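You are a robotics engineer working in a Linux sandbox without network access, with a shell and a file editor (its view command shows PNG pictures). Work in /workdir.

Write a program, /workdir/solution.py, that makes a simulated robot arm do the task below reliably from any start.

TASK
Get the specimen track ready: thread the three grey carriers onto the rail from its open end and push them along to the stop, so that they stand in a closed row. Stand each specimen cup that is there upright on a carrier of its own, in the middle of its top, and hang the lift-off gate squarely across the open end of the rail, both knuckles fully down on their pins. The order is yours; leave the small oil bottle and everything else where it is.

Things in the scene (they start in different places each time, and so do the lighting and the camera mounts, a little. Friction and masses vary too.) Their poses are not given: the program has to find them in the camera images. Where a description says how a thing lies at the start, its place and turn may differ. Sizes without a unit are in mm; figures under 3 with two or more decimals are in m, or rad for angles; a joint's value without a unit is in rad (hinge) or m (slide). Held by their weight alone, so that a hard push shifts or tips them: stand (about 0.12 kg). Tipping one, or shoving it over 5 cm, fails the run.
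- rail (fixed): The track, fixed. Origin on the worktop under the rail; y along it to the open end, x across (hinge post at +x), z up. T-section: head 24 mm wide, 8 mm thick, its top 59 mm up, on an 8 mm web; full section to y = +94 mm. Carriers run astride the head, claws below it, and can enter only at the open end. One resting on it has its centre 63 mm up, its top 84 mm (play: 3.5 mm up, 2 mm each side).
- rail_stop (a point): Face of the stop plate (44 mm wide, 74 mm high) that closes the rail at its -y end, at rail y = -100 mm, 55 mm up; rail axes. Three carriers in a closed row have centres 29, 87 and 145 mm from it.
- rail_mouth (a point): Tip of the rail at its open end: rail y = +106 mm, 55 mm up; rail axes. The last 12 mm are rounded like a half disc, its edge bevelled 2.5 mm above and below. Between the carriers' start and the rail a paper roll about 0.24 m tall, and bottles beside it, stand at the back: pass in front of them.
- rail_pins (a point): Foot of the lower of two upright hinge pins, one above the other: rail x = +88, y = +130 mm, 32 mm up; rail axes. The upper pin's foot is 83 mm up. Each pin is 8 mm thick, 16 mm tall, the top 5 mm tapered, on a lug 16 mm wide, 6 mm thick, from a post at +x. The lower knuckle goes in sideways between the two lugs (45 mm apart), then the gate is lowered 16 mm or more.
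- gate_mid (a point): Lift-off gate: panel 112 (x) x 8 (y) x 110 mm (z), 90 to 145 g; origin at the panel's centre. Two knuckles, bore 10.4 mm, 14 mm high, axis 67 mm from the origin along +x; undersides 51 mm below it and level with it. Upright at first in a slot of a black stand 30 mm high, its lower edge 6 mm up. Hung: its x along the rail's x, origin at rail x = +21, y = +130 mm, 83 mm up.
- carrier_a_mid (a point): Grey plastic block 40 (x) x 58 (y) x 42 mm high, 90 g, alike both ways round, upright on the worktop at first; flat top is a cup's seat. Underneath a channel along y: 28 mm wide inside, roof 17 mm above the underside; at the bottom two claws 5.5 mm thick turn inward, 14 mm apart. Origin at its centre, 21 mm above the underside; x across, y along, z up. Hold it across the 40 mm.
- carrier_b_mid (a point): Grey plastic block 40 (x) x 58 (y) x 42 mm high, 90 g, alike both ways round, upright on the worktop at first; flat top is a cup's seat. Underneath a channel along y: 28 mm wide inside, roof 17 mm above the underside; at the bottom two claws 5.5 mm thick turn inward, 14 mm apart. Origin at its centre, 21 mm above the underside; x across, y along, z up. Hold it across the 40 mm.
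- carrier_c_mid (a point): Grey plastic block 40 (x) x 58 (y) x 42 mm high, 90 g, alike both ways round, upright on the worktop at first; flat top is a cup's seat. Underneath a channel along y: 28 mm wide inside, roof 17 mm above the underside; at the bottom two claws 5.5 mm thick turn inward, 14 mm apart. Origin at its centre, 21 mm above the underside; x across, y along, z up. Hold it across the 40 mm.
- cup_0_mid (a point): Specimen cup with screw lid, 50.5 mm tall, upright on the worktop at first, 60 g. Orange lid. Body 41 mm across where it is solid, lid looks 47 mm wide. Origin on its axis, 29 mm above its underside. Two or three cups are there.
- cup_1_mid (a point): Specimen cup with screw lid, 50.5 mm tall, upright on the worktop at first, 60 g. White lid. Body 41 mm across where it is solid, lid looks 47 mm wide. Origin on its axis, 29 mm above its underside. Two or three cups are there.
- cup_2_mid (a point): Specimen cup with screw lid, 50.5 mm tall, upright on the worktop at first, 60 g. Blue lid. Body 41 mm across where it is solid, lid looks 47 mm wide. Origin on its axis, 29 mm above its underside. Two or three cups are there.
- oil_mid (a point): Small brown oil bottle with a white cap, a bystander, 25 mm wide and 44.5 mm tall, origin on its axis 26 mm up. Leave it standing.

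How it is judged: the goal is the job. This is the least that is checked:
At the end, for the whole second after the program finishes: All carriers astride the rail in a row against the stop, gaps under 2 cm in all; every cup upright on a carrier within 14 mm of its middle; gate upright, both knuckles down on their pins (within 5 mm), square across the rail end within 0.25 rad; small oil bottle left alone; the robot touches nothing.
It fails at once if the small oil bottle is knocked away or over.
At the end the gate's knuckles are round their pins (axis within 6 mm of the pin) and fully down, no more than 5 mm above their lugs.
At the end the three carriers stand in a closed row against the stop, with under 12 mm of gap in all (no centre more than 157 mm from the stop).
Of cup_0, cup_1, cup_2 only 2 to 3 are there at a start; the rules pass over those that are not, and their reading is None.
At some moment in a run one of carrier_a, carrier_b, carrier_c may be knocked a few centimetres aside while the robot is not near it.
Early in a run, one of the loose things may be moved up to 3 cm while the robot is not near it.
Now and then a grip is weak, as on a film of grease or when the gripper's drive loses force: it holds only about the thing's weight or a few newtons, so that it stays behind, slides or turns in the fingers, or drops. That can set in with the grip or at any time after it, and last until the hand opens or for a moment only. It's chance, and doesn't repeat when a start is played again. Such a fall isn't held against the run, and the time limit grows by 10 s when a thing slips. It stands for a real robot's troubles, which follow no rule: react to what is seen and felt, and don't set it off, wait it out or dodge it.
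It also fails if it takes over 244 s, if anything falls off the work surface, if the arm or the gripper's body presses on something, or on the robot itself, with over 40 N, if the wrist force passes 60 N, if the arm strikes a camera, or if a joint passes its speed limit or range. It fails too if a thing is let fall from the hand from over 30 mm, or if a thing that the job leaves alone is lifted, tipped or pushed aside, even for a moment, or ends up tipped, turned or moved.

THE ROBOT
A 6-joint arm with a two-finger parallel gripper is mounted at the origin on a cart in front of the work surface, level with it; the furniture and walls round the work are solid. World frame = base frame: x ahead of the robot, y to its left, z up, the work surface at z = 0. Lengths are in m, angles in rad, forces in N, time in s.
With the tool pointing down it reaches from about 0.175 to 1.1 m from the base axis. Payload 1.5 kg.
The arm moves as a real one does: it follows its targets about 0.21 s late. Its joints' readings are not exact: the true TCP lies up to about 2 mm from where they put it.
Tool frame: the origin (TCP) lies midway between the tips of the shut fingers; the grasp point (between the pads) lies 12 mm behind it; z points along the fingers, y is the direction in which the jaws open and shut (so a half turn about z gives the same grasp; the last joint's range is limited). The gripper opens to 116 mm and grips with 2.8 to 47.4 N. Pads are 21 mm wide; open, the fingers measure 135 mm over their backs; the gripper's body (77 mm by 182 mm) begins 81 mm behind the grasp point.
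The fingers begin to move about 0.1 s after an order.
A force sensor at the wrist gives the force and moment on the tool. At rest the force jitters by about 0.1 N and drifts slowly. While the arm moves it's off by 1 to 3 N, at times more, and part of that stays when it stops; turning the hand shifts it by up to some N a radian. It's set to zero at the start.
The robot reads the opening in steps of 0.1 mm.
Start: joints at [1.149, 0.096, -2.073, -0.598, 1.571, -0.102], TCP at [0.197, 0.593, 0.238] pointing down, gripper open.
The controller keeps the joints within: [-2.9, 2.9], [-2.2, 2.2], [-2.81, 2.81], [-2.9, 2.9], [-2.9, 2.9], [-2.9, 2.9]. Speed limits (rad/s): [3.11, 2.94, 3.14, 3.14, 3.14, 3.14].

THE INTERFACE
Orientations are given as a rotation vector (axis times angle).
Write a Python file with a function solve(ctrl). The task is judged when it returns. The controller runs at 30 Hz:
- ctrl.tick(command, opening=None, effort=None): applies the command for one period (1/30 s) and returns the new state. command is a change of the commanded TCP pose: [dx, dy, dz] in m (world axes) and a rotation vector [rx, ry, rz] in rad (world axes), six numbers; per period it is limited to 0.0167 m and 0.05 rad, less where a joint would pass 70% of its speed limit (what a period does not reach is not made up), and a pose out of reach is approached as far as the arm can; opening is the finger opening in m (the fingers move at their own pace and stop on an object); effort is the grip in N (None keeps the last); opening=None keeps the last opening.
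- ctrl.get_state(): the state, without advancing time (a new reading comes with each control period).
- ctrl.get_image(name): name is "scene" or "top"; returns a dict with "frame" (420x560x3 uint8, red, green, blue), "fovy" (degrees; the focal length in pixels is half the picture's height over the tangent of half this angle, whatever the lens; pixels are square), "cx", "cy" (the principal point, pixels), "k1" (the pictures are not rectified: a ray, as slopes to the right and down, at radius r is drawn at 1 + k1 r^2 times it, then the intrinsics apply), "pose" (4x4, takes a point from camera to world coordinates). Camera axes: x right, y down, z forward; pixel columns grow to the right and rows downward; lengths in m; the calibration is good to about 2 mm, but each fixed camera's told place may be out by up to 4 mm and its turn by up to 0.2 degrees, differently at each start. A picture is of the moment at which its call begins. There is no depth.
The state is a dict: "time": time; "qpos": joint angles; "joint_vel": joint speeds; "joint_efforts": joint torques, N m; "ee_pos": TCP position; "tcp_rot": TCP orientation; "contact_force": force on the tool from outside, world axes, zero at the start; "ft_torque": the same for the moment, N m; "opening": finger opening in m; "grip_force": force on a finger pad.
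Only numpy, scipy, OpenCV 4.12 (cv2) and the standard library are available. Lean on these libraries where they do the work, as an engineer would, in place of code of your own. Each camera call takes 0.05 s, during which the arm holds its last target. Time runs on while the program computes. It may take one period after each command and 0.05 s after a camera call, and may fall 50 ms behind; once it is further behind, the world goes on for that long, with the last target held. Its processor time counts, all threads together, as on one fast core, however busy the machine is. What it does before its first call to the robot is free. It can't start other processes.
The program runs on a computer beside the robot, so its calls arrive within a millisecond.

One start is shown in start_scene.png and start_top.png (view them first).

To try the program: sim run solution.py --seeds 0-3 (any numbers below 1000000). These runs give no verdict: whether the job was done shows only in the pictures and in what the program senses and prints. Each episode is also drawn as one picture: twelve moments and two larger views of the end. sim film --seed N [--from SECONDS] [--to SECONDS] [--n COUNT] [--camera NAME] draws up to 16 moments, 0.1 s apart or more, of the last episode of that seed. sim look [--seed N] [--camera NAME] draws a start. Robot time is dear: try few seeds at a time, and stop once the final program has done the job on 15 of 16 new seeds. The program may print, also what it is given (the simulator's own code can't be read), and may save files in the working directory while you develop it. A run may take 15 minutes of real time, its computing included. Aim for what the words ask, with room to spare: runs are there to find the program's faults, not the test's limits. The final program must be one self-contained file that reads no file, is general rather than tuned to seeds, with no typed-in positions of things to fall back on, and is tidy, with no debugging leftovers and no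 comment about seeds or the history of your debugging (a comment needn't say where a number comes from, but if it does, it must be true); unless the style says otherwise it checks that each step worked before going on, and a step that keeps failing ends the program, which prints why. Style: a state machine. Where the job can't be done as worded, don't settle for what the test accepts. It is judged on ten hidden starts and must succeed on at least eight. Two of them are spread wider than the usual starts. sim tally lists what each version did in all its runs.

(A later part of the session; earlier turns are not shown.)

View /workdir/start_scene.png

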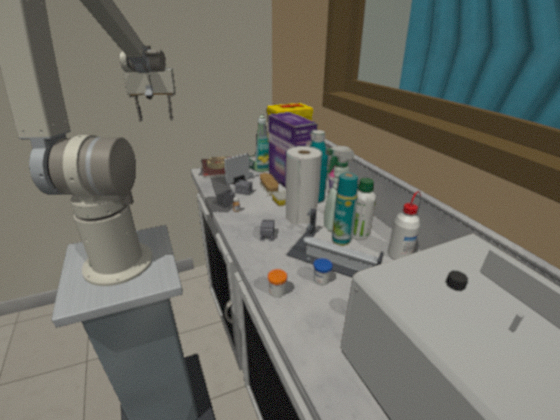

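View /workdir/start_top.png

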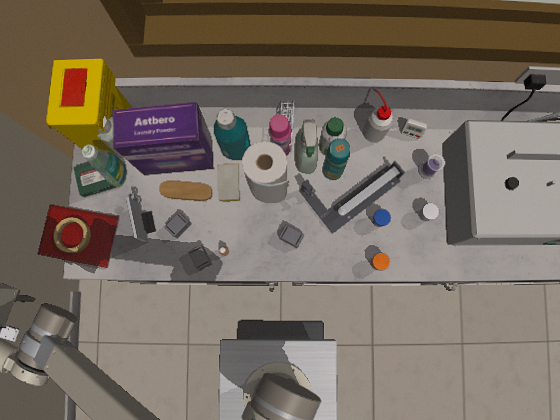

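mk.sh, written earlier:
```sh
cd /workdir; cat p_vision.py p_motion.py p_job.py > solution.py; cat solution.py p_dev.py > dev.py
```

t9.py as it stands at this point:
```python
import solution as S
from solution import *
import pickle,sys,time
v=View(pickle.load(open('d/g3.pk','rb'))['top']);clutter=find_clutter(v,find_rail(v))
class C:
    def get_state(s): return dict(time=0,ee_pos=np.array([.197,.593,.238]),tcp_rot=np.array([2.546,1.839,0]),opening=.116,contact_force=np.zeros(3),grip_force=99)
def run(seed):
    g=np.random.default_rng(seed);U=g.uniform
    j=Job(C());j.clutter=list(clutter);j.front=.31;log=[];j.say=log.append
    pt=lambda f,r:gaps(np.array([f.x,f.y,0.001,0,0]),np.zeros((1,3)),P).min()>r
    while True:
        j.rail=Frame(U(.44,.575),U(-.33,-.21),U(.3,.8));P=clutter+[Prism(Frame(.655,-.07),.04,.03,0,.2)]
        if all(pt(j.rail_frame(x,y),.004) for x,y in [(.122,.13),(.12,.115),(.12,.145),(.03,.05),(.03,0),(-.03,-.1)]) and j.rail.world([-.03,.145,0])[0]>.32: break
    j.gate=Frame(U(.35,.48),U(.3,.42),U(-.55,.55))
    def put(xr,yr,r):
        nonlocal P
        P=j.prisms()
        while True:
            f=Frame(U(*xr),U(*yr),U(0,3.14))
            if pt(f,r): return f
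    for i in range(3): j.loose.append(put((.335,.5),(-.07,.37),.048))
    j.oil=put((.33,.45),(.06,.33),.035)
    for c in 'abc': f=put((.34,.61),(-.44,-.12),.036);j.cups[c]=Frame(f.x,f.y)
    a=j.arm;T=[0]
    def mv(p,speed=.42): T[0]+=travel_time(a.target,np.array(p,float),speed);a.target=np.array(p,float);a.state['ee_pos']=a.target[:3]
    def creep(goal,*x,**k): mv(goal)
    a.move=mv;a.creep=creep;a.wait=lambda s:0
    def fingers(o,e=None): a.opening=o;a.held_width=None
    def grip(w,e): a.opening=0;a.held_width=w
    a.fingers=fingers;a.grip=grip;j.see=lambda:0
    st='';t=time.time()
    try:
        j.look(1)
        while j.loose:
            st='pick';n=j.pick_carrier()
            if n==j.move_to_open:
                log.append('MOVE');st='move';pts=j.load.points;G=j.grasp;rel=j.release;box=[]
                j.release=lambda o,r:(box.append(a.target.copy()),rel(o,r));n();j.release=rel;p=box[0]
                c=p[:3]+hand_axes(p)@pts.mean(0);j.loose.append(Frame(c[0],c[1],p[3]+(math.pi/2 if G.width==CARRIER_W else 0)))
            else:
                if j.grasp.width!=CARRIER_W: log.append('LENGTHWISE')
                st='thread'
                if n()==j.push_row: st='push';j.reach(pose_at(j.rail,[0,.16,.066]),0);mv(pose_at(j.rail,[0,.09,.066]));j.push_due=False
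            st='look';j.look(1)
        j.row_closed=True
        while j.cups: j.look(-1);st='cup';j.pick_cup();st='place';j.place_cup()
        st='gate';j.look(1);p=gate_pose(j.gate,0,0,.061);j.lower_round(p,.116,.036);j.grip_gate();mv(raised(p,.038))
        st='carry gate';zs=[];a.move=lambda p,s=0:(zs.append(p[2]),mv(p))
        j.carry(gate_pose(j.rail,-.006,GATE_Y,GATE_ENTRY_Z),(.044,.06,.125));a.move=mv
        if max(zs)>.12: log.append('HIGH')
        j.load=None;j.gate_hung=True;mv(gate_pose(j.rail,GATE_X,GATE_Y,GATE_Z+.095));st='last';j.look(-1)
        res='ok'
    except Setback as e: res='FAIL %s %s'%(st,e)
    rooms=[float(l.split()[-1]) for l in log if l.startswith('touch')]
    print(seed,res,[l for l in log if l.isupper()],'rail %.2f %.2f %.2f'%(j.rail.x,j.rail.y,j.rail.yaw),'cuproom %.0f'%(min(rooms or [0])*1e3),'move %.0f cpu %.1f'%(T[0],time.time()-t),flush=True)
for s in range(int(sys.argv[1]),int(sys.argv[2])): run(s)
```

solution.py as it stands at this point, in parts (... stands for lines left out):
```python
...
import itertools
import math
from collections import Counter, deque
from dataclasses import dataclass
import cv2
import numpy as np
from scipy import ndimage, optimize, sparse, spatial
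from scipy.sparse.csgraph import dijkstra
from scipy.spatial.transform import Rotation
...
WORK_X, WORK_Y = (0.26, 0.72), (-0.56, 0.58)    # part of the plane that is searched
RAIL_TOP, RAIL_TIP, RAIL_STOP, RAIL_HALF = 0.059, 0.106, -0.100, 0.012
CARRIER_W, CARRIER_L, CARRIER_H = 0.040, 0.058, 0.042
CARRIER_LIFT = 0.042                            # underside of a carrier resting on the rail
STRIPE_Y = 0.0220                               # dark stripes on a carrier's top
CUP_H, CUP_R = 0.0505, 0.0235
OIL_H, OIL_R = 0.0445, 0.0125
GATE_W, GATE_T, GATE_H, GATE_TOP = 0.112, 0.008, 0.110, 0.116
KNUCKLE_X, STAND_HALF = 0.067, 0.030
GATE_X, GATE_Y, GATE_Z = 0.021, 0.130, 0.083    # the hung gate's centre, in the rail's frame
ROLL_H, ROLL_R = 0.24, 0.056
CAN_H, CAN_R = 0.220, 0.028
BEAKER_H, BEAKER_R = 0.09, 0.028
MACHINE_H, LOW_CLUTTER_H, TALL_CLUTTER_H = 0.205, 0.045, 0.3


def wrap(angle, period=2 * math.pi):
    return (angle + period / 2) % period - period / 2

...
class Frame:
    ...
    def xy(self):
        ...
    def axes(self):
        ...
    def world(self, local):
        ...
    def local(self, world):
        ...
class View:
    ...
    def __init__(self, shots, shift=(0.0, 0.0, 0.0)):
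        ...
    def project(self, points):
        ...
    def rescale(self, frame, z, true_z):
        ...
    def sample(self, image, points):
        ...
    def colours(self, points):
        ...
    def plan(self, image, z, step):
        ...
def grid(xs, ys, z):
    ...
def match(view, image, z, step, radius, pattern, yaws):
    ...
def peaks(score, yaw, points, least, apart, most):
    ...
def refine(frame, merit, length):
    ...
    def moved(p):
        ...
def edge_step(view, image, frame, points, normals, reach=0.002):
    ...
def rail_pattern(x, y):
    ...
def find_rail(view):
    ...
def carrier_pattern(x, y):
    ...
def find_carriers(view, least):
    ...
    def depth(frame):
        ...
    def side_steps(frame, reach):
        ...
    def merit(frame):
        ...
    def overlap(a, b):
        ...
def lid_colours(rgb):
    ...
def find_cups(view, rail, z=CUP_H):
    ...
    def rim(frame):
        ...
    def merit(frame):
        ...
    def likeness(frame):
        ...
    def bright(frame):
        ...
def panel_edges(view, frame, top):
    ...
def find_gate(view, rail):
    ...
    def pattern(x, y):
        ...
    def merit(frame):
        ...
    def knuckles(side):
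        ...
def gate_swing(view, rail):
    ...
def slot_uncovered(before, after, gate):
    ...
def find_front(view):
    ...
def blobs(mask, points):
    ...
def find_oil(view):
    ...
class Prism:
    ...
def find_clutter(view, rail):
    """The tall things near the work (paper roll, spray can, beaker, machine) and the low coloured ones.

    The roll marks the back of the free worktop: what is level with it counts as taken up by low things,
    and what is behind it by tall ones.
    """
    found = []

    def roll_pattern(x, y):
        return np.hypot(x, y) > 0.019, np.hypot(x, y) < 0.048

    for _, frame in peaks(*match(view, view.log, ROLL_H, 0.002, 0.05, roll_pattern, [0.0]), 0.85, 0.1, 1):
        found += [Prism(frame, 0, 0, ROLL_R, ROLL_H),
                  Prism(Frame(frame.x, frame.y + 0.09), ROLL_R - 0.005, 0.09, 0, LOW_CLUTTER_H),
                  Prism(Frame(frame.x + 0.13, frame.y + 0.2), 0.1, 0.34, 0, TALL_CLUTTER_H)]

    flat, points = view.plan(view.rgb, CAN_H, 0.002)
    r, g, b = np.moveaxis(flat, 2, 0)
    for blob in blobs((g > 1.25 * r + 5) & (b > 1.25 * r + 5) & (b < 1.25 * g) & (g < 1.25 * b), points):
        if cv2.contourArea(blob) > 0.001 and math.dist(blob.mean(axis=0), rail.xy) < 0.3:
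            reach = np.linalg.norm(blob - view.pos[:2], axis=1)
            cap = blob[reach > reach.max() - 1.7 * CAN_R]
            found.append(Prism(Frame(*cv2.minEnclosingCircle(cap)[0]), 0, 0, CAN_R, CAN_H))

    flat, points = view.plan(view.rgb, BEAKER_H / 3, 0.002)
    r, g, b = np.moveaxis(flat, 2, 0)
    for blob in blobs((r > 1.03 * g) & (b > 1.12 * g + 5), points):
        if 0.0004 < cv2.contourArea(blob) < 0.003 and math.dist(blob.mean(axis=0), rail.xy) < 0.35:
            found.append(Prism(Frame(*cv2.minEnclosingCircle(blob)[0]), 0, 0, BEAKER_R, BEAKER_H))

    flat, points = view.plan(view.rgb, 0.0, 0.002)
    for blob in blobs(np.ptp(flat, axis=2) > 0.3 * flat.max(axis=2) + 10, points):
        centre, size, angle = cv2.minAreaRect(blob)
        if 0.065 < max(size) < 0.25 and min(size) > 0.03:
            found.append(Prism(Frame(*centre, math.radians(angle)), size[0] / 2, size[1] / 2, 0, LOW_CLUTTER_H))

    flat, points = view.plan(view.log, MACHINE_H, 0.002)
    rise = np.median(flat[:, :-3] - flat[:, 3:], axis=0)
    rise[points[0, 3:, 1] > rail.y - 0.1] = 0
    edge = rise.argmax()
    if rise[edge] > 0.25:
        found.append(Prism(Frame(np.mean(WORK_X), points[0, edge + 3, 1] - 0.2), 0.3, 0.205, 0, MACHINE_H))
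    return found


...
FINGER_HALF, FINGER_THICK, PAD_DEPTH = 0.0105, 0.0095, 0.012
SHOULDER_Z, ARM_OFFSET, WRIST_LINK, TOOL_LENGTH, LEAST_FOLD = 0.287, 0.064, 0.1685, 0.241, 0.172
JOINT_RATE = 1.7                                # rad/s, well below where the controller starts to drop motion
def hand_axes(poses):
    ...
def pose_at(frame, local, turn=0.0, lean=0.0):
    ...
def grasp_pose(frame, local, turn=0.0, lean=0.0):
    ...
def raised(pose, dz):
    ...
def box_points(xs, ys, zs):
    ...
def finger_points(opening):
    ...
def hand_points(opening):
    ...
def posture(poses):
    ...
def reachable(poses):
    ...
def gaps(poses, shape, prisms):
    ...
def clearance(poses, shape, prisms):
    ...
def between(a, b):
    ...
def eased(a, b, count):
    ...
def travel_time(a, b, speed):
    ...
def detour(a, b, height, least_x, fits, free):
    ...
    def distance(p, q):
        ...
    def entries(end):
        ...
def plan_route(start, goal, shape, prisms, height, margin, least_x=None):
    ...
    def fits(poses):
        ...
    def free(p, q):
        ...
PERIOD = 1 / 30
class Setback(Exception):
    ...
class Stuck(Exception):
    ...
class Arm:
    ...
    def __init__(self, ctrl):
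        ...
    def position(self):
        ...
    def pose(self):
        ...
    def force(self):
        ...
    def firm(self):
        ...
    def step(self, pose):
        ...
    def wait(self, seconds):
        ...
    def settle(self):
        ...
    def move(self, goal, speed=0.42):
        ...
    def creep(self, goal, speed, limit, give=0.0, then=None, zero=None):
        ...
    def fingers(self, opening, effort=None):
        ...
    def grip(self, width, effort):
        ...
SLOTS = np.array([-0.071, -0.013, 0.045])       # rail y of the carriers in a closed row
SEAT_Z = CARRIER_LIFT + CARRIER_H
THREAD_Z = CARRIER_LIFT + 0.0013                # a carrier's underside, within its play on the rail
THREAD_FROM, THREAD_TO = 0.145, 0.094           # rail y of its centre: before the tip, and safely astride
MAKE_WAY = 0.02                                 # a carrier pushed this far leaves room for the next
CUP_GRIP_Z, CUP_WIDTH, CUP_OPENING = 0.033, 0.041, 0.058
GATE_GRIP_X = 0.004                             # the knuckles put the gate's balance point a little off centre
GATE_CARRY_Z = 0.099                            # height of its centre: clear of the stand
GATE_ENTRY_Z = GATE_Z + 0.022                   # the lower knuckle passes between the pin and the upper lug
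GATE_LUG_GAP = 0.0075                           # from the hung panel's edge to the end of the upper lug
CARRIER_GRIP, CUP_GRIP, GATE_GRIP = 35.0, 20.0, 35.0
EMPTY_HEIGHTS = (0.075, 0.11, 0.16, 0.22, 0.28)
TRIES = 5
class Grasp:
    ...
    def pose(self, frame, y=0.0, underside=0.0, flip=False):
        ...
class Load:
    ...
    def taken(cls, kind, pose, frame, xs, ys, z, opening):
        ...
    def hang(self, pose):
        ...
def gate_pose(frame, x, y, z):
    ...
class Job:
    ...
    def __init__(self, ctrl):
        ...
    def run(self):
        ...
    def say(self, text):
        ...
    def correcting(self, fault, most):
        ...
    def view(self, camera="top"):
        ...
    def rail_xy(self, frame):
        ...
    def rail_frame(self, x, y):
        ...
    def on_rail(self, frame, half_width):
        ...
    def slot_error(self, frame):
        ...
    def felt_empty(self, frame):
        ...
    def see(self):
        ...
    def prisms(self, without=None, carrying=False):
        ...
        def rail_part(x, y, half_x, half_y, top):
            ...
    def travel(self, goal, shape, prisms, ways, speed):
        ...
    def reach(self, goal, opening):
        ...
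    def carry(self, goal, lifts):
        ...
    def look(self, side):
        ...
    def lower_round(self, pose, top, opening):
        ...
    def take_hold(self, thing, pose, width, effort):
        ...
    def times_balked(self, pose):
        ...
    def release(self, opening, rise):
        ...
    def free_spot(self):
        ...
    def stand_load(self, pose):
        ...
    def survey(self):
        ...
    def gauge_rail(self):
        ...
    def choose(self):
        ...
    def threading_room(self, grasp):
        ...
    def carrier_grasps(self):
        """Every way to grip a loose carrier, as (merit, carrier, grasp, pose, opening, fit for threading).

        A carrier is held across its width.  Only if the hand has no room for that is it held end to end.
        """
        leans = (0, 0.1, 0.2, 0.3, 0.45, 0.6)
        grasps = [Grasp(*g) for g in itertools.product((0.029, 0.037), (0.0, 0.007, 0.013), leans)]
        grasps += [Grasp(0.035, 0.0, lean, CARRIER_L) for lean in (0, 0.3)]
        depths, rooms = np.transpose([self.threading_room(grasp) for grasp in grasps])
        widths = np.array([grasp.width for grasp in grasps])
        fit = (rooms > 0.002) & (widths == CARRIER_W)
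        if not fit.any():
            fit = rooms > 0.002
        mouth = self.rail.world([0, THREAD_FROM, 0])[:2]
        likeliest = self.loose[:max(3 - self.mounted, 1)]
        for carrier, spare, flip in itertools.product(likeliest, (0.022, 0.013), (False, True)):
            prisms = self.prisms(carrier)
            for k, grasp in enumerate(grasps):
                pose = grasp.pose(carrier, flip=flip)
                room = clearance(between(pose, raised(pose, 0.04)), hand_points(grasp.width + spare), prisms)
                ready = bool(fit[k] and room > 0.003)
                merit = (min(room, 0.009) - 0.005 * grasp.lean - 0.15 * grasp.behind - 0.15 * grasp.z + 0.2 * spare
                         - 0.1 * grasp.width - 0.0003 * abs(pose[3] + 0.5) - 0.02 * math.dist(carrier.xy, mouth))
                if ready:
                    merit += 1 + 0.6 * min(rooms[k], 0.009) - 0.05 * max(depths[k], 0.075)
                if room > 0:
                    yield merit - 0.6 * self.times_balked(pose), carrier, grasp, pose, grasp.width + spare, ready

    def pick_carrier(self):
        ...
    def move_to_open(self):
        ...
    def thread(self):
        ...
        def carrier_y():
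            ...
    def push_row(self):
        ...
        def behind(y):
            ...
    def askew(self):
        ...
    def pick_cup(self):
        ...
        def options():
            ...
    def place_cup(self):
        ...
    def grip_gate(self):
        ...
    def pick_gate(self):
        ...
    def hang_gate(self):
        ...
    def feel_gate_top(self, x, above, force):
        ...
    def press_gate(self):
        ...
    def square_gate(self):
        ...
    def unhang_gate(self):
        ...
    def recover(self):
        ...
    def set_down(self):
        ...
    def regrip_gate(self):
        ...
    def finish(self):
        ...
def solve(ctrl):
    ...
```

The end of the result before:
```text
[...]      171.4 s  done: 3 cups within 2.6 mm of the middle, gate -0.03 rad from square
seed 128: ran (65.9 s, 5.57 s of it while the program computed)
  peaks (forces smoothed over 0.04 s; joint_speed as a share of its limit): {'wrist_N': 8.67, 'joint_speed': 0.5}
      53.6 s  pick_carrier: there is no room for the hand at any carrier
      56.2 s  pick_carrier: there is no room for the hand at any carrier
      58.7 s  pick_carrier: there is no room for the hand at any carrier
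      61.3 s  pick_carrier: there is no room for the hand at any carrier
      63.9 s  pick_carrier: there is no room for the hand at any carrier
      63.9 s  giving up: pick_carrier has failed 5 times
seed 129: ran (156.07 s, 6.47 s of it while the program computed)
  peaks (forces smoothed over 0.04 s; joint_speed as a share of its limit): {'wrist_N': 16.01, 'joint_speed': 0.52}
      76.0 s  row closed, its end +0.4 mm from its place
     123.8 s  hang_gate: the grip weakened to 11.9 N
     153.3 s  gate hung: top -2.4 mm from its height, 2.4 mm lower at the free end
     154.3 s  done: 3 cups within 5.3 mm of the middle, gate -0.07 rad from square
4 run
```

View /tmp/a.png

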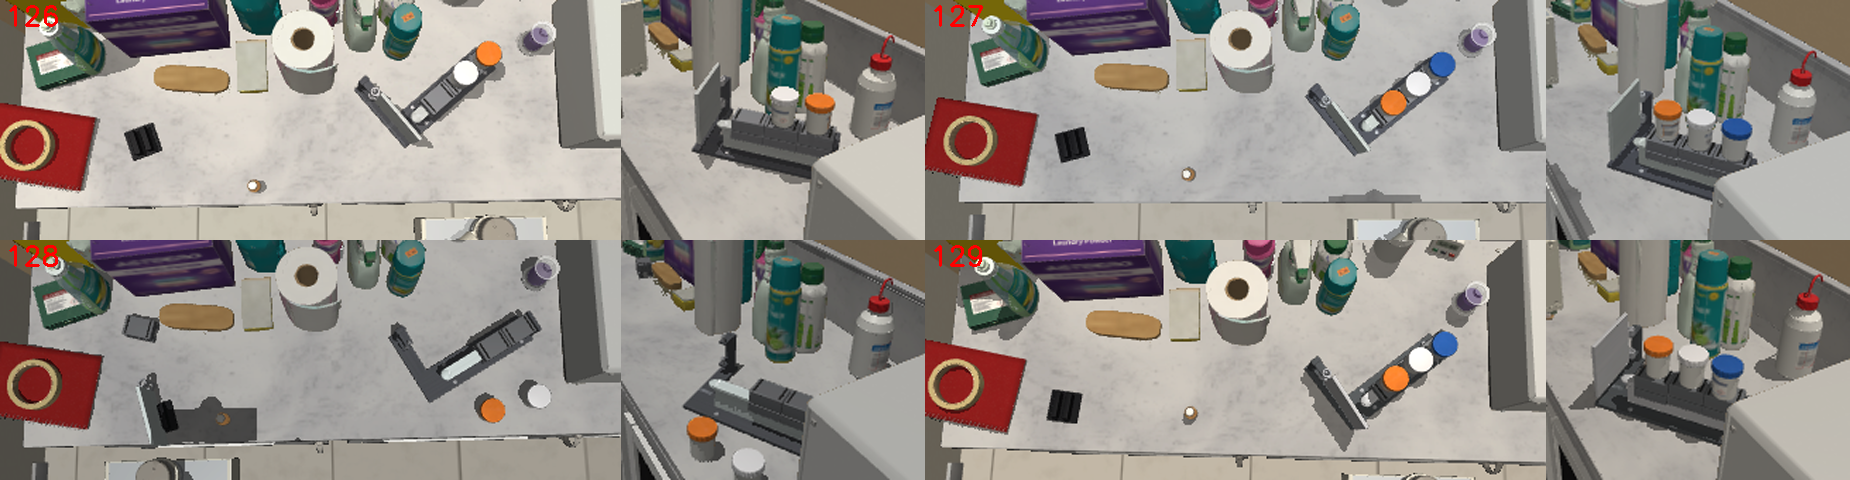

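```bash
cd /workdir && sim film --seed 128 --from 0 --to 54 --n 12 --camera top; sim look --seed 128 --camera top; sim look --seed 128 --camera scene
```

```text
picture: /workdir/pics/part_5_128.png
picture: /workdir/pics/look_5.png
picture: /workdir/pics/look_6.png
```

View /workdir/pics/part_5_128.png

View /workdir/pics/look_5.png

View /workdir/pics/look_6.png

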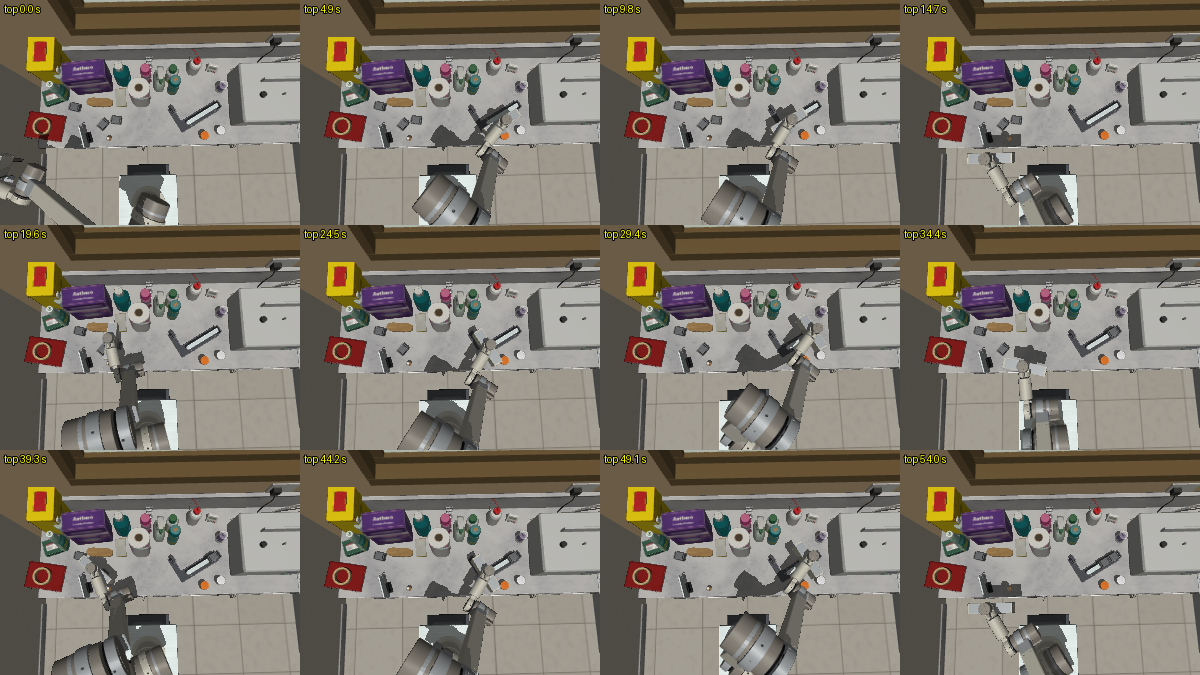

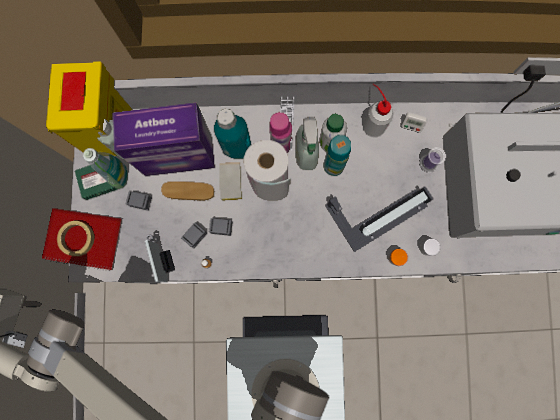

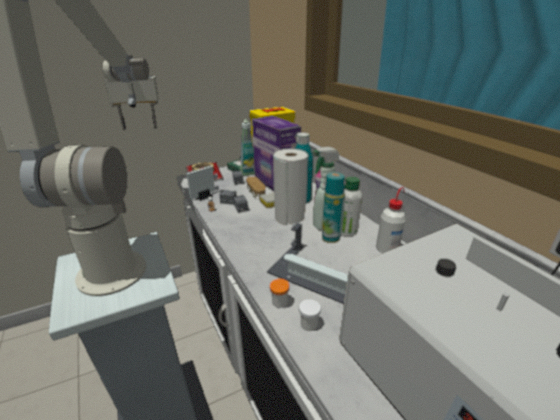

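```bash
cd /workdir && ls *.py d | tr '\n' ' '; cat > cap.py <<'E'
import pickle,os,hashlib
def solve(ctrl):
    d={n:[ctrl.get_image(n) for _ in range(2)] for n in ('top','scene')}
    os.makedirs('/workdir/e',exist_ok=True)
    k=hashlib.md5(str(d['top'][0]['pose']).encode()).hexdigest()[:6]
    pickle.dump(d,open('/workdir/e/%s.pk'%k,'wb'));print(k)
E
sim run cap.py --seeds 128; cat > t17.py <<'E'
from solution import *
import pickle,sys
class C:
    def get_state(s): return dict(time=0,ee_pos=np.array([.197,.593,.238]),tcp_rot=np.array([2.546,1.839,0]),opening=.116,contact_force=np.zeros(3),grip_force=99)
d=pickle.load(open(sys.argv[1],'rb'));v=View(d['top']);j=Job(C());j.view=lambda c='top':v;j.survey()
c=max(j.loose,key=lambda f:f.x);print(j.loose);P=j.prisms(c)
for g,o in ((Grasp(.035,0,0,CARRIER_L),.071),(Grasp(.035,0,0.3,CARRIER_L),.071),(Grasp(.037,0,0),.053),(Grasp(.037,0,0.6),.053)):
  for flip in (0,1):
    p=g.pose(c,flip=flip);G=gaps(p,hand_points(o),P)[0];print(g,flip,reachable(p[None]),[(round(G[i]*1e3),round(float(P[i].frame.x),2),round(float(P[i].frame.y),2),P[i].top) for i in np.flatnonzero(G<.008)])
flat,pts=v.plan(v.rgb,0.0,0.0007);a=np.clip(flat[...,::-1]*1.2,0,255).astype(np.uint8).copy()
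for p in P+[Prism(c,.02,.029,0,0)]:
    q=p.frame.world(box_points([-p.half_x-p.radius,p.half_x+p.radius],[-p.half_y-p.radius,p.half_y+p.radius],[0]))[[0,1,3,2]]
    cv2.polylines(a,[np.int32((q[:,[1,0]]-[WORK_Y[0],WORK_X[0]])/.0007)],True,(0,0,255))
s=View(d['scene']);b=cv2.resize(np.clip(s.rgb[90:220,170:320,::-1]*1.1,0,255).astype(np.uint8),None,fx=a.shape[0]/130,fy=a.shape[0]/130,interpolation=cv2.INTER_CUBIC)
cv2.imwrite('/tmp/a.png',np.hstack([a[::-1,::-1][:,:900],b]))
E
python3 t17.py e/*.pk
```

View /tmp/a.png

```text
dev.py dev106.py dev115.py dev123.py devA.py devB.py devC.py devD.py e1.py e1_body.py ends.py grab.py hA.py hB.py hC.py hD.py hook106.py hook115.py hook123.py kin.py p_dev.py p_job.py p_motion.py p_vision.py plot.py shots.py solution.py t1.py t10.py t11.py t12.py t13.py t14.py t15.py t16.py t2.py t3.py t4.py t5.py t6.py t7.py t8.py t9.py tools.py  d: g0.pk g1.pk g10.pk g11.pk g12.pk g13.pk g14.pk g15.pk g16.pk g17.pk g18.pk g19.pk g2.pk g20.pk g21.pk g22.pk g3.pk g4.pk g5.pk g6.pk g7.pk g8.pk g9.pk r106.pk seed 128: ran (1.5 s)
  peaks (forces smoothed over 0.04 s; joint_speed as a share of its limit): {'wrist_N': 0.02, 'joint_speed': 0.0}
  printed:
    21dccd
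1 run
[Frame(x=np.float64(0.5360119654572028), y=np.float64(0.4016454017082581), yaw=np.float64(2.922718066028784)), Frame(x=np.float64(0.4316762769561991), y=np.float64(0.24327032922389336), yaw=np.float64(0.8340422692384009)), Frame(x=np.float64(0.4531331266712222), y=np.float64(0.16935786327359362), yaw=np.float64(3.013697162598449))]
Grasp(z=0.035, behind=0, lean=0, width=0.058) 0 [ True] []
Grasp(z=0.035, behind=0, lean=0, width=0.058) 1 [ True] []
Grasp(z=0.035, behind=0, lean=0.3, width=0.058) 0 [ True] [(-19, 0.71, 0.23, 0.3)]
Grasp(z=0.035, behind=0, lean=0.3, width=0.058) 1 [ True] []
Grasp(z=0.037, behind=0, lean=0, width=0.04) 0 [ True] [(-18, 0.71, 0.23, 0.3)]
Grasp(z=0.037, behind=0, lean=0, width=0.04) 1 [ True] [(-18, 0.71, 0.23, 0.3)]
Grasp(z=0.037, behind=0, lean=0.6, width=0.04) 0 [ True] [(-6, 0.71, 0.23, 0.3)]
Grasp(z=0.037, behind=0, lean=0.6, width=0.04) 1 [ True] [(-40, 0.71, 0.23, 0.3)]
```

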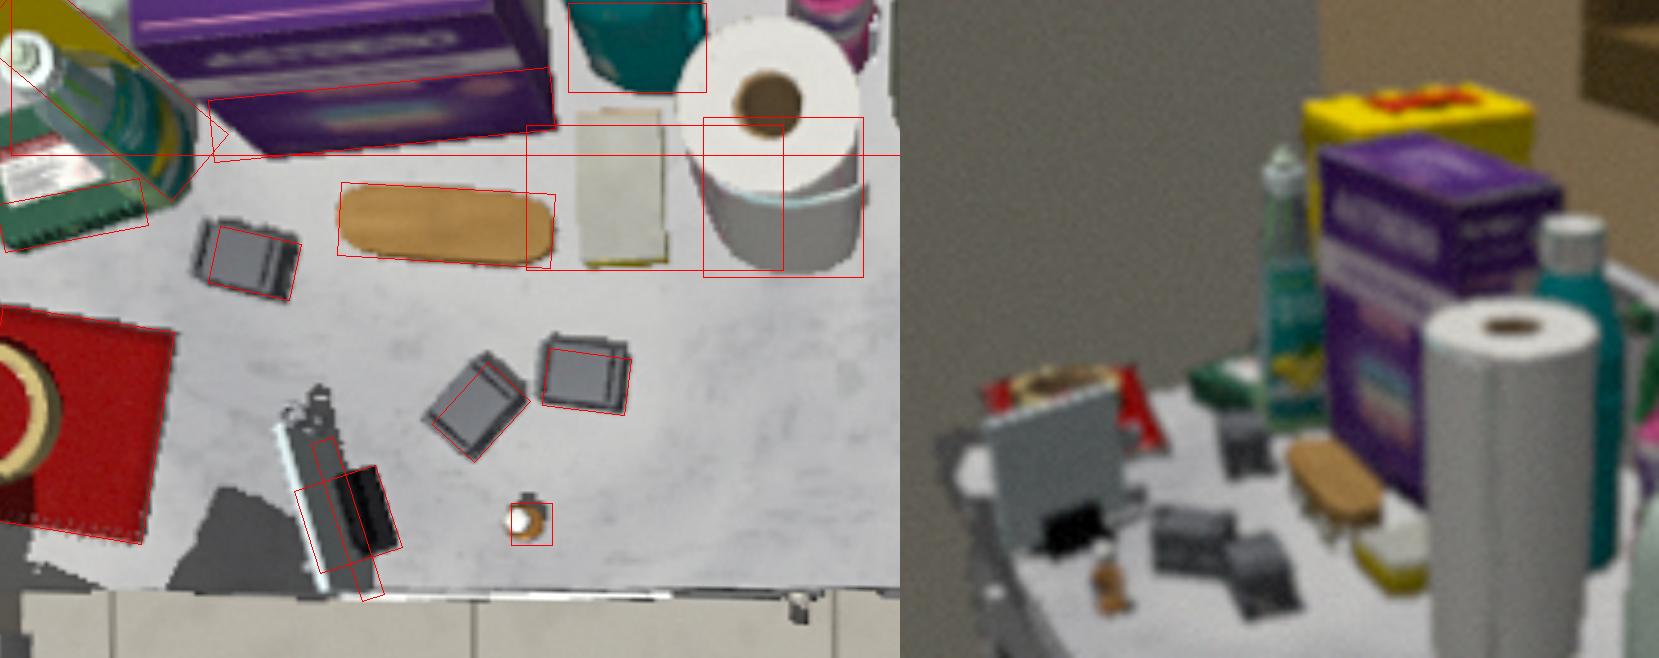

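```bash
cd /workdir && cat > hook128.py <<'E'

def HOOK(j):
    pc=j.pick_carrier
    def pick_carrier():
        print([(round(float(f.x),3),round(float(f.y),3),round(float(f.yaw),2)) for f in j.loose],j.front)
        c=max(j.loose,key=lambda f:f.x);P=j.prisms(c)
        p=Grasp(.035,0,0,CARRIER_L).pose(c);G=gaps(p,hand_points(.071),P)[0]
        print([(round(G[i]*1e3),P[i]) for i in np.flatnonzero(G<.008)])
        if (G<0).any() or j.mounted==2: raise SystemExit
        return pc()
    j.pick_carrier=pick_carrier
E
cat dev.py hook128.py > dev128.py; sim run dev128.py --seeds 128 | cut -c1-400
```

```text
seed 128: stopped at 14.73 s: the program stopped with an error, or used up its computing time (14.73 s, 1.37 s of it while the program computed)
  peaks (forces smoothed over 0.04 s; joint_speed as a share of its limit): {'wrist_N': 8.68, 'joint_speed': 0.5}
  printed:
       7.3 s  rail x corrected by 0.0 mm
      11.5 s  rail y corrected by -0.1 mm
    [(0.432, 0.243, 0.83), (0.54, 0.374, 2.91), (0.453, 0.169, 3.01)] 0.31200000000000006
    [(-1, Prism(frame=Frame(x=np.float64(0.5630427148663103), y=np.float64(0.2678127887779859), yaw=1.5120414005094593), half_x=0.07475312054157257, half_y=0.025778964161872864, radius=0, top=0.045))]
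    log 24
seed 128 drawn, picture: /workdir/pics/film_83_128.png
1 run
```

```bash
cd /workdir && sim run cap.py --seeds 300-323 | grep -c ran; python3 - <<'E'
def rep(a,b):
    global p
    assert p.count(a)==1,a
    p=p.replace(a,b)
p=open('p_vision.py').read()
a=p.index("    flat, points = view.plan(view.rgb, CAN_H, 0.002)");b=p.index("    flat, points = view.plan(view.rgb, BEAKER_H / 3")
p=p[:a]+'''    def teal_blobs(z):
        flat, points = view.plan(view.rgb, z, 0.002)
        r, g, b = np.moveaxis(flat, 2, 0)
        teal = (g > 1.25 * r + 5) & (b > 1.25 * r + 5) & (b < 1.25 * g) & (g < 1.25 * b)
        return [(blob, np.linalg.norm(blob - view.pos[:2], axis=1), math.dist(blob.mean(axis=0), rail.xy))
                for blob in blobs(teal, points) if cv2.contourArea(blob) > 0.001]

    for blob, reach, from_rail in teal_blobs(CAN_H):
        if from_rail < 0.3:
            cap = blob[reach > reach.max() - 1.7 * CAN_R]
            found.append(Prism(Frame(*cv2.minEnclosingCircle(cap)[0]), 0, 0, CAN_R, CAN_H))
    for blob, reach, from_rail in teal_blobs(0.0):
        if from_rail > 0.45:
            centre = view.pos[:2] + (blob[reach.argmin()] - view.pos[:2]) * (1 + BOTTLE_R / reach.min())
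            found.append(Prism(Frame(*centre), 0, 0, BOTTLE_R, TALL_CLUTTER_H))

'''+p[b:]
rep("BEAKER_H, BEAKER_R = 0.09, 0.028","BEAKER_H, BEAKER_R, BOTTLE_R = 0.09, 0.028, 0.03")
rep("(paper roll, spray can, beaker, machine)","(paper roll, spray can, bottles, beaker, machine)")
rep("    flat, points = view.plan(view.rgb, 0.0, 0.002)\n    for blob in blobs(np.ptp","    flat, points = view.plan(view.rgb, LOW_CLUTTER_H / 2, 0.002)\n    for blob in blobs(np.ptp")
open('p_vision.py','w').write(p)
p=open('p_job.py').read()
rep("grasps += [Grasp(0.035, 0.0, lean, CARRIER_L) for lean in (0, 0.3)]","grasps += [Grasp(0.035, *g, CARRIER_L) for g in itertools.product((0.0, 0.012), (0, 0.3, 0.5))]")
open('p_job.py','w').write(p)
E
sh mk.sh; awk 'length>120' solution.py; python3 - <<'E'
import sys;sys.path.insert(0,'/workdir')
from solution import *
import pickle,glob
out=[]
class C:
    def get_state(s): return dict(time=0,ee_pos=np.array([.197,.593,.238]),tcp_rot=np.array([2.546,1.839,0]),opening=.116,contact_force=np.zeros(3),grip_force=99)
S={}
for f in sorted(glob.glob('/workdir/e/*.pk'))+sorted(glob.glob('/workdir/d/g*.pk')):
    v=View(pickle.load(open(f,'rb'))['top'][:2]);j=Job(C());j.view=lambda c='top':v;j.say=print
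    try: j.survey()
    except Exception as e: print(f,'ERR',e);continue
    S[f]=(j.rail,j.gate,j.oil,j.front,j.clutter,j.loose,j.cups)
    print(f[-9:],len(j.loose),''.join(c[0] for c in j.cups),j.oil is not None,[(round(float(p.frame.x),3),round(float(p.frame.y),3)) for p in j.clutter if p.radius==BOTTLE_R],[(round(float(p.frame.x),2),round(float(p.frame.y),2),round(p.half_x,2),round(p.half_y,2)) for p in j.clutter if p.top==LOW_CLUTTER_H and p.frame.y>.4 and p.frame.x>.5])
    if '/e/' in f:
        flat,pts=v.plan(v.rgb,0.045,0.002);a=np.clip(flat[...,::-1]*1.2,0,255).astype(np.uint8).copy()
        for p in j.prisms():
            q=p.frame.world(box_points([-p.half_x-p.radius,p.half_x+p.radius],[-p.half_y-p.radius,p.half_y+p.radius],[0]))[[0,1,3,2]]
            cv2.polylines(a,[np.int32((q[:,[1,0]]-[WORK_Y[0],WORK_X[0]])/.002)],True,(0,0,255))
        out.append(a[::-1,::-1][30:215])
pickle.dump(S,open('/workdir/d/starts.pk','wb'))
out+=[0*out[0]]*(-len(out)%3)
cv2.imwrite('/tmp/a.png',np.vstack([np.hstack(out[i:i+3]) for i in range(0,len(out),3)]))
E
```

View /tmp/a.png

```text
24
01c0dd.pk 3 obw True [(0.685, 0.113), (0.619, 0.495)] [(0.66, 0.5, 0.1, 0.03), (0.59, 0.54, 0.04, 0.04)]
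03aadb.pk 3 ow True [(0.626, 0.499)] [(0.67, 0.5, 0.09, 0.03), (0.61, 0.53, 0.04, 0.05)]
0e2e19.pk 3 bw True [(0.621, 0.507)] [(0.66, 0.51, 0.09, 0.03), (0.57, 0.54, 0.04, 0.02)]
1228df.pk 3 ob True [(0.621, 0.5)] [(0.66, 0.5, 0.09, 0.03), (0.6, 0.53, 0.05, 0.05)]
2076d0.pk 3 obw True [(0.622, 0.503)] [(0.6, 0.54, 0.04, 0.04)]
21dccd.pk 3 ow True [(0.685, 0.117), (0.616, 0.503)] [(0.66, 0.5, 0.09, 0.03), (0.6, 0.53, 0.04, 0.05)]
2bd77c.pk 3 obw True [(0.624, 0.502)] [(0.66, 0.5, 0.09, 0.03), (0.6, 0.53, 0.05, 0.05)]
343983.pk 3 bw True [(0.618, 0.501)] []
3c3b13.pk 3 ob True [(0.619, 0.499)] [(0.66, 0.51, 0.09, 0.03), (0.59, 0.54, 0.04, 0.05)]
4845d3.pk 3 obw True [(0.623, 0.499)] [(0.66, 0.5, 0.1, 0.03), (0.59, 0.55, 0.05, 0.03)]
4a3e15.pk 3 obw True [(0.624, 0.507)] []
51e1f2.pk 3 ob True [(0.618, 0.499)] []
777496.pk 3 obw True [(0.626, 0.505)] []
7d9db5.pk 3 obw True [(0.689, 0.113), (0.625, 0.496)] [(0.67, 0.51, 0.09, 0.03), (0.6, 0.55, 0.04, 0.03)]
7dc9b5.pk 3 ob True [(0.623, 0.509)] [(0.66, 0.51, 0.09, 0.03), (0.57, 0.53, 0.05, 0.02)]
7dfe39.pk 3 ow True [(0.616, 0.505)] [(0.6, 0.53, 0.05, 0.05)]
a3793e.pk 3 obw True [(0.621, 0.507)] [(0.66, 0.51, 0.09, 0.03), (0.57, 0.53, 0.05, 0.02)]
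a7f72d.pk 3 obw True [(0.627, 0.501)] [(0.67, 0.5, 0.09, 0.03), (0.61, 0.54, 0.04, 0.04)]
d1563f.pk 3 ow True [(0.62, 0.503)] [(0.7, 0.52, 0.06, 0.02), (0.6, 0.55, 0.04, 0.03)]
d1a724.pk 3 ob True [(0.626, 0.494)] [(0.66, 0.5, 0.1, 0.03), (0.57, 0.54, 0.04, 0.03)]
d95f72.pk 3 obw True [(0.626, 0.499)] [(0.6, 0.55, 0.03, 0.04)]
db2026.pk 3 obw True [(0.683, 0.112), (0.617, 0.499)] [(0.66, 0.5, 0.1, 0.03), (0.59, 0.53, 0.05, 0.05)]
e39635.pk 3 ob True [(0.621, 0.501)] [(0.66, 0.5, 0.09, 0.03), (0.6, 0.53, 0.05, 0.05)]
e9a2bb.pk 3 ob True [(0.622, 0.498)] [(0.66, 0.5, 0.09, 0.03), (0.6, 0.54, 0.05, 0.04)]
ece14f.pk 3 obw True [(0.617, 0.507)] [(0.66, 0.51, 0.09, 0.03), (0.56, 0.53, 0.05, 0.03)]
r/d/g0.pk 3 obw True [(0.614, 0.507)] [(0.56, 0.55, 0.03, 0.02)]
r/d/g1.pk 3 ob True [(0.625, 0.501)] [(0.66, 0.5, 0.09, 0.03), (0.6, 0.53, 0.04, 0.05)]
/d/g10.pk 3 bw True [(0.621, 0.503)] [(0.66, 0.51, 0.09, 0.03), (0.6, 0.55, 0.04, 0.03)]
/d/g11.pk 3 ow True [(0.681, 0.115), (0.617, 0.499)] [(0.66, 0.5, 0.1, 0.03), (0.59, 0.54, 0.04, 0.04)]
/d/g12.pk 3 obw True [(0.625, 0.503)] [(0.6, 0.54, 0.04, 0.05)]
/d/g13.pk 3 obw True [(0.624, 0.503)] [(0.6, 0.54, 0.04, 0.05)]
/d/g14.pk 3 obw True [(0.685, 0.117), (0.625, 0.499)] [(0.6, 0.54, 0.04, 0.04)]
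/d/g15.pk 3 obw True [(0.617, 0.509)] [(0.66, 0.51, 0.09, 0.03), (0.56, 0.53, 0.05, 0.02)]
/d/g16.pk 3 ob True [(0.621, 0.507)] [(0.63, 0.51, 0.09, 0.06)]
/d/g17.pk 3 obw True [(0.687, 0.113), (0.621, 0.497)] [(0.66, 0.5, 0.1, 0.03), (0.59, 0.54, 0.04, 0.03)]
/d/g18.pk 3 obw True [(0.623, 0.505)] [(0.66, 0.51, 0.09, 0.03), (0.6, 0.54, 0.05, 0.05)]
/d/g19.pk 3 obw True [(0.688, 0.126), (0.621, 0.507)] [(0.7, 0.53, 0.05, 0.02)]
r/d/g2.pk 3 obw True [(0.627, 0.503)] [(0.66, 0.5, 0.09, 0.03), (0.61, 0.54, 0.04, 0.05)]
/d/g20.pk 3 ow True [(0.685, 0.108), (0.614, 0.497)] [(0.57, 0.54, 0.06, 0.03)]
/d/g21.pk 3 ow True [(0.626, 0.507)] []
/d/g22.pk 3 obw True [(0.622, 0.499)] [(0.66, 0.5, 0.09, 0.03), (0.6, 0.53, 0.04, 0.05)]
r/d/g3.pk 3 obw True [(0.687, 0.113), (0.618, 0.499)] [(0.6, 0.53, 0.04, 0.05)]
r/d/g4.pk 3 ow True [(0.616, 0.501)] [(0.6, 0.53, 0.04, 0.05)]
r/d/g5.pk 3 ow True [(0.623, 0.499)] [(0.66, 0.5, 0.09, 0.03), (0.6, 0.53, 0.04, 0.05)]
r/d/g6.pk 3 obw True [(0.622, 0.501)] [(0.6, 0.54, 0.04, 0.04)]
r/d/g7.pk 3 obw True [(0.689, 0.116), (0.622, 0.501)] [(0.66, 0.5, 0.09, 0.03), (0.6, 0.54, 0.04, 0.05)]
r/d/g8.pk 3 obw True [(0.621, 0.501)] [(0.66, 0.5, 0.09, 0.03), (0.6, 0.55, 0.04, 0.03)]
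r/d/g9.pk 3 obw True [(0.627, 0.503)] [(0.67, 0.5, 0.09, 0.03), (0.6, 0.53, 0.05, 0.04)]
```

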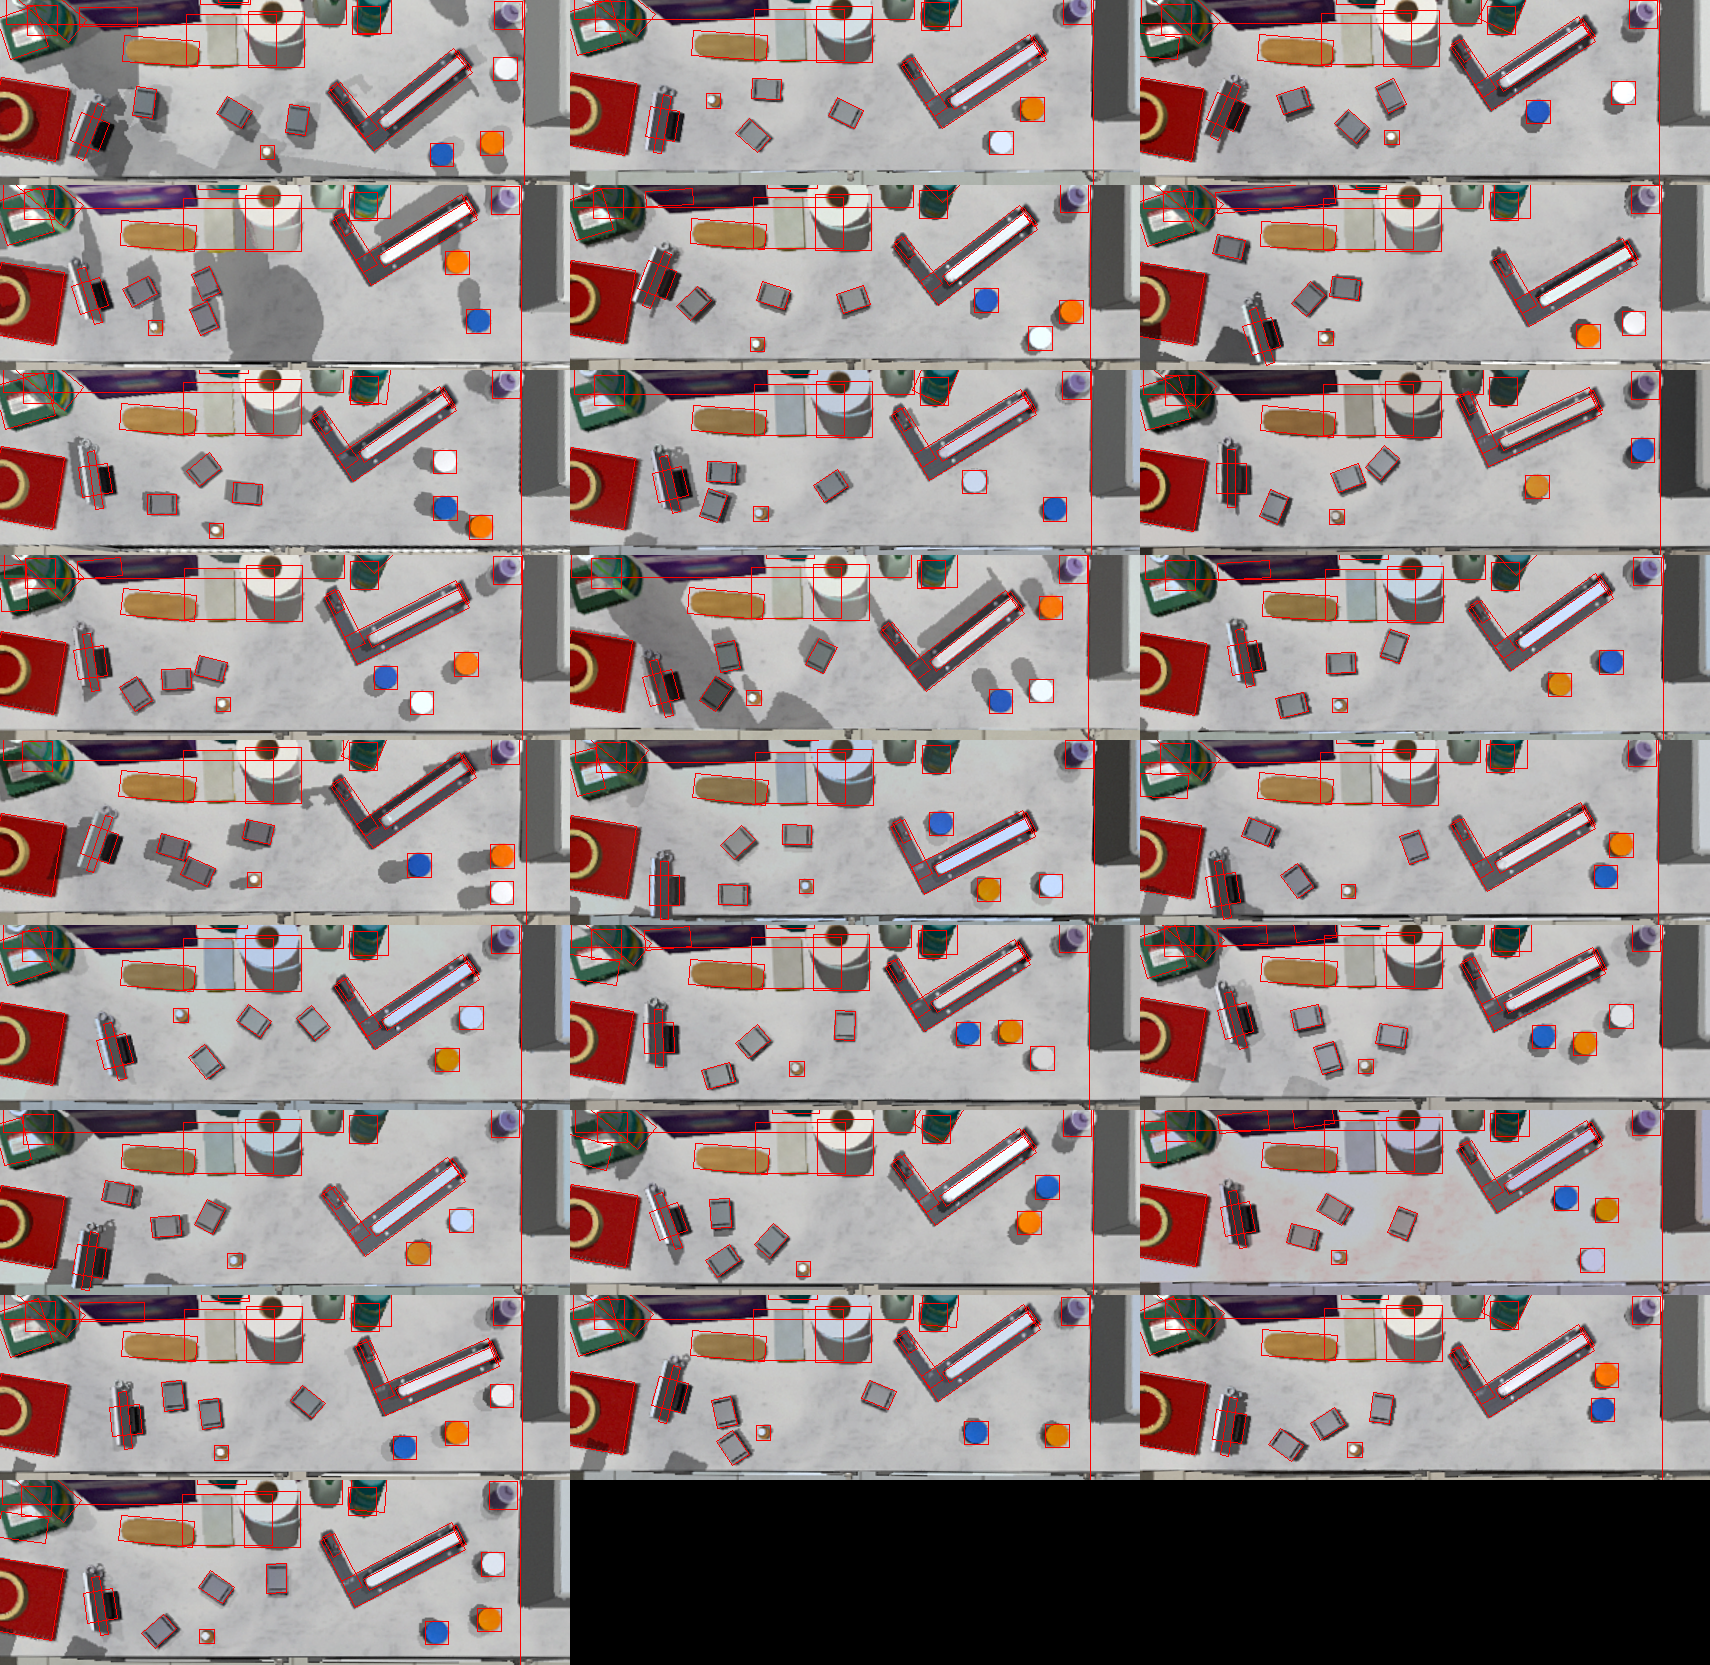

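```bash
cd /workdir && sed -i 's/(1 + BOTTLE_R \/ reach.min())/(1 + 0.02 \/ reach.min())/; s/BOTTLE_R = 0.09, 0.028, 0.03$/BOTTLE_R = 0.09, 0.028, 0.035/' p_vision.py && sh mk.sh && python3 - <<'E'
s=open('/workdir/t9.py').read()
a=s.index("    pt=lambda");b=s.index("    a=j.arm;T=[0]")
s=s[:a]+'''    key=KEYS[seed%len(KEYS)];j.rail,j.gate,j.oil,j.front,j.clutter,j.loose,j.cups=copy.deepcopy(ST[key])
    def shove(f,d,turn):
        P=j.prisms(f);P=[p for p in P if p.frame is not f]
        car=any(f is c for c in j.loose)
        pts=box_points(np.linspace(-.02,.02,5),np.linspace(-.029,.029,7),[0]) if car else np.c_[np.cos(np.arange(12)*.52),np.sin(np.arange(12)*.52),np.zeros(12)]*(.0235 if f is not j.oil else .0125)
        t=U(0,6.28);dy=U(-turn,turn)*car
        for k in range(int(d/.002)):
            n=np.array([f.x+.002*math.cos(t),f.y+.002*math.sin(t),.005,f.yaw+dy*.002/d,0])
            if gaps(n,pts,P).min()<.001 or n[0]<j.front+.035: break
            f.x,f.y,f.yaw=n[0],n[1],n[3]
    if seed>=len(KEYS):
        th=j.loose+list(j.cups.values());shove(th[g.integers(len(th))],.03,.3);shove(j.loose[g.integers(3)],U(.03,.06),.6)
'''+s[b:]
s=s.replace("def run(seed):","import copy\nST=pickle.load(open('d/starts.pk','rb'));KEYS=sorted(ST)\ndef run(seed):")
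s=s.replace("    except Setback as e: res='FAIL %s %s'%(st,e)","    except (Setback,Stuck) as e:\n        res='FAIL %s %s'%(st,e);pickle.dump((j.prisms(),a.target),open('/tmp/fail%d.pk'%seed,'wb'))")
open('/workdir/t18.py','w').write(s)
E
for a in 0 120 240 360; do python3 t18.py $a $((a+120)) > /tmp/t18_$a.txt 2>&1 & done; wait; cat /tmp/t18_*.txt | grep -v " ok "; cat /tmp/t18_*.txt | wc -l;  for w in MOVE LENGTH HIGH; do cat /tmp/t18_*.txt | grep -c $w; done; cat /tmp/t18_*.txt | awk '{print $NF}' | sort -n | tail -3
```

```text
26 FAIL pick found no free way [] rail 0.56 -0.27 0.55 cuproom 0 move 11 cpu 0.9
44 FAIL cup there is no room for the hand at any cup [] rail 0.50 -0.31 0.41 cuproom 0 move 39 cpu 1.2
60 FAIL look found no free way ['MOVE'] rail 0.54 -0.26 0.42 cuproom 0 move 27 cpu 1.4
74 FAIL pick found no free way [] rail 0.56 -0.27 0.55 cuproom 0 move 11 cpu 0.8
92 FAIL cup there is no room for the hand at any cup [] rail 0.50 -0.31 0.41 cuproom 0 move 40 cpu 1.2
98 FAIL pick the hand has no room to grip a carrier for threading, after 5 corrections ['MOVE', 'MOVE', 'MOVE', 'MOVE', 'MOVE'] rail 0.56 -0.26 0.45 cuproom 0 move 44 cpu 1.9
122 FAIL pick found no free way [] rail 0.56 -0.27 0.55 cuproom 0 move 11 cpu 0.8
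140 FAIL cup there is no room for the hand at any cup ['MOVE'] rail 0.50 -0.31 0.41 cuproom 0 move 44 cpu 1.3
170 FAIL pick found no free way [] rail 0.56 -0.27 0.55 cuproom 0 move 11 cpu 0.8
179 FAIL cup there is no room for the hand at any cup ['MOVE'] rail 0.55 -0.27 0.61 cuproom 0 move 46 cpu 2.1
188 FAIL cup there is no room for the hand at any cup [] rail 0.50 -0.31 0.41 cuproom 0 move 39 cpu 1.1
218 FAIL pick found no free way [] rail 0.56 -0.27 0.55 cuproom 0 move 11 cpu 0.9
236 FAIL cup there is no room for the hand at any cup ['MOVE'] rail 0.50 -0.31 0.41 cuproom 0 move 47 cpu 0.9
284 FAIL cup there is no room for the hand at any cup [] rail 0.50 -0.31 0.41 cuproom 0 move 39 cpu 1.1
314 FAIL pick found no free way [] rail 0.56 -0.27 0.55 cuproom 0 move 11 cpu 0.8
332 FAIL cup there is no room for the hand at any cup [] rail 0.50 -0.31 0.41 cuproom 0 move 39 cpu 1.1
362 FAIL pick found no free way [] rail 0.56 -0.27 0.55 cuproom 0 move 23 cpu 0.8
371 FAIL cup there is no room for the hand at any cup ['MOVE'] rail 0.55 -0.27 0.61 cuproom 0 move 44 cpu 2.1
380 FAIL cup there is no room for the hand at any cup [] rail 0.50 -0.31 0.41 cuproom 0 move 39 cpu 1.2
410 FAIL pick found no free way [] rail 0.56 -0.27 0.55 cuproom 0 move 1 cpu 0.4
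428 FAIL cup there is no room for the hand at any cup [] rail 0.50 -0.31 0.41 cuproom 0 move 39 cpu 1.1
452 FAIL cup there is no room for the hand at any cup ['MOVE'] rail 0.51 -0.32 0.47 cuproom 0 move 43 cpu 1.4
453 FAIL cup there is no room for the hand at any cup ['MOVE'] rail 0.53 -0.24 0.63 cuproom 0 move 39 cpu 1.5
458 FAIL pick found no free way [] rail 0.56 -0.27 0.55 cuproom 0 move 1 cpu 0.4
476 FAIL cup there is no room for the hand at any cup [] rail 0.50 -0.31 0.41 cuproom 0 move 39 cpu 1.0
480
75
0
38
3.2
3.3
3.3
```

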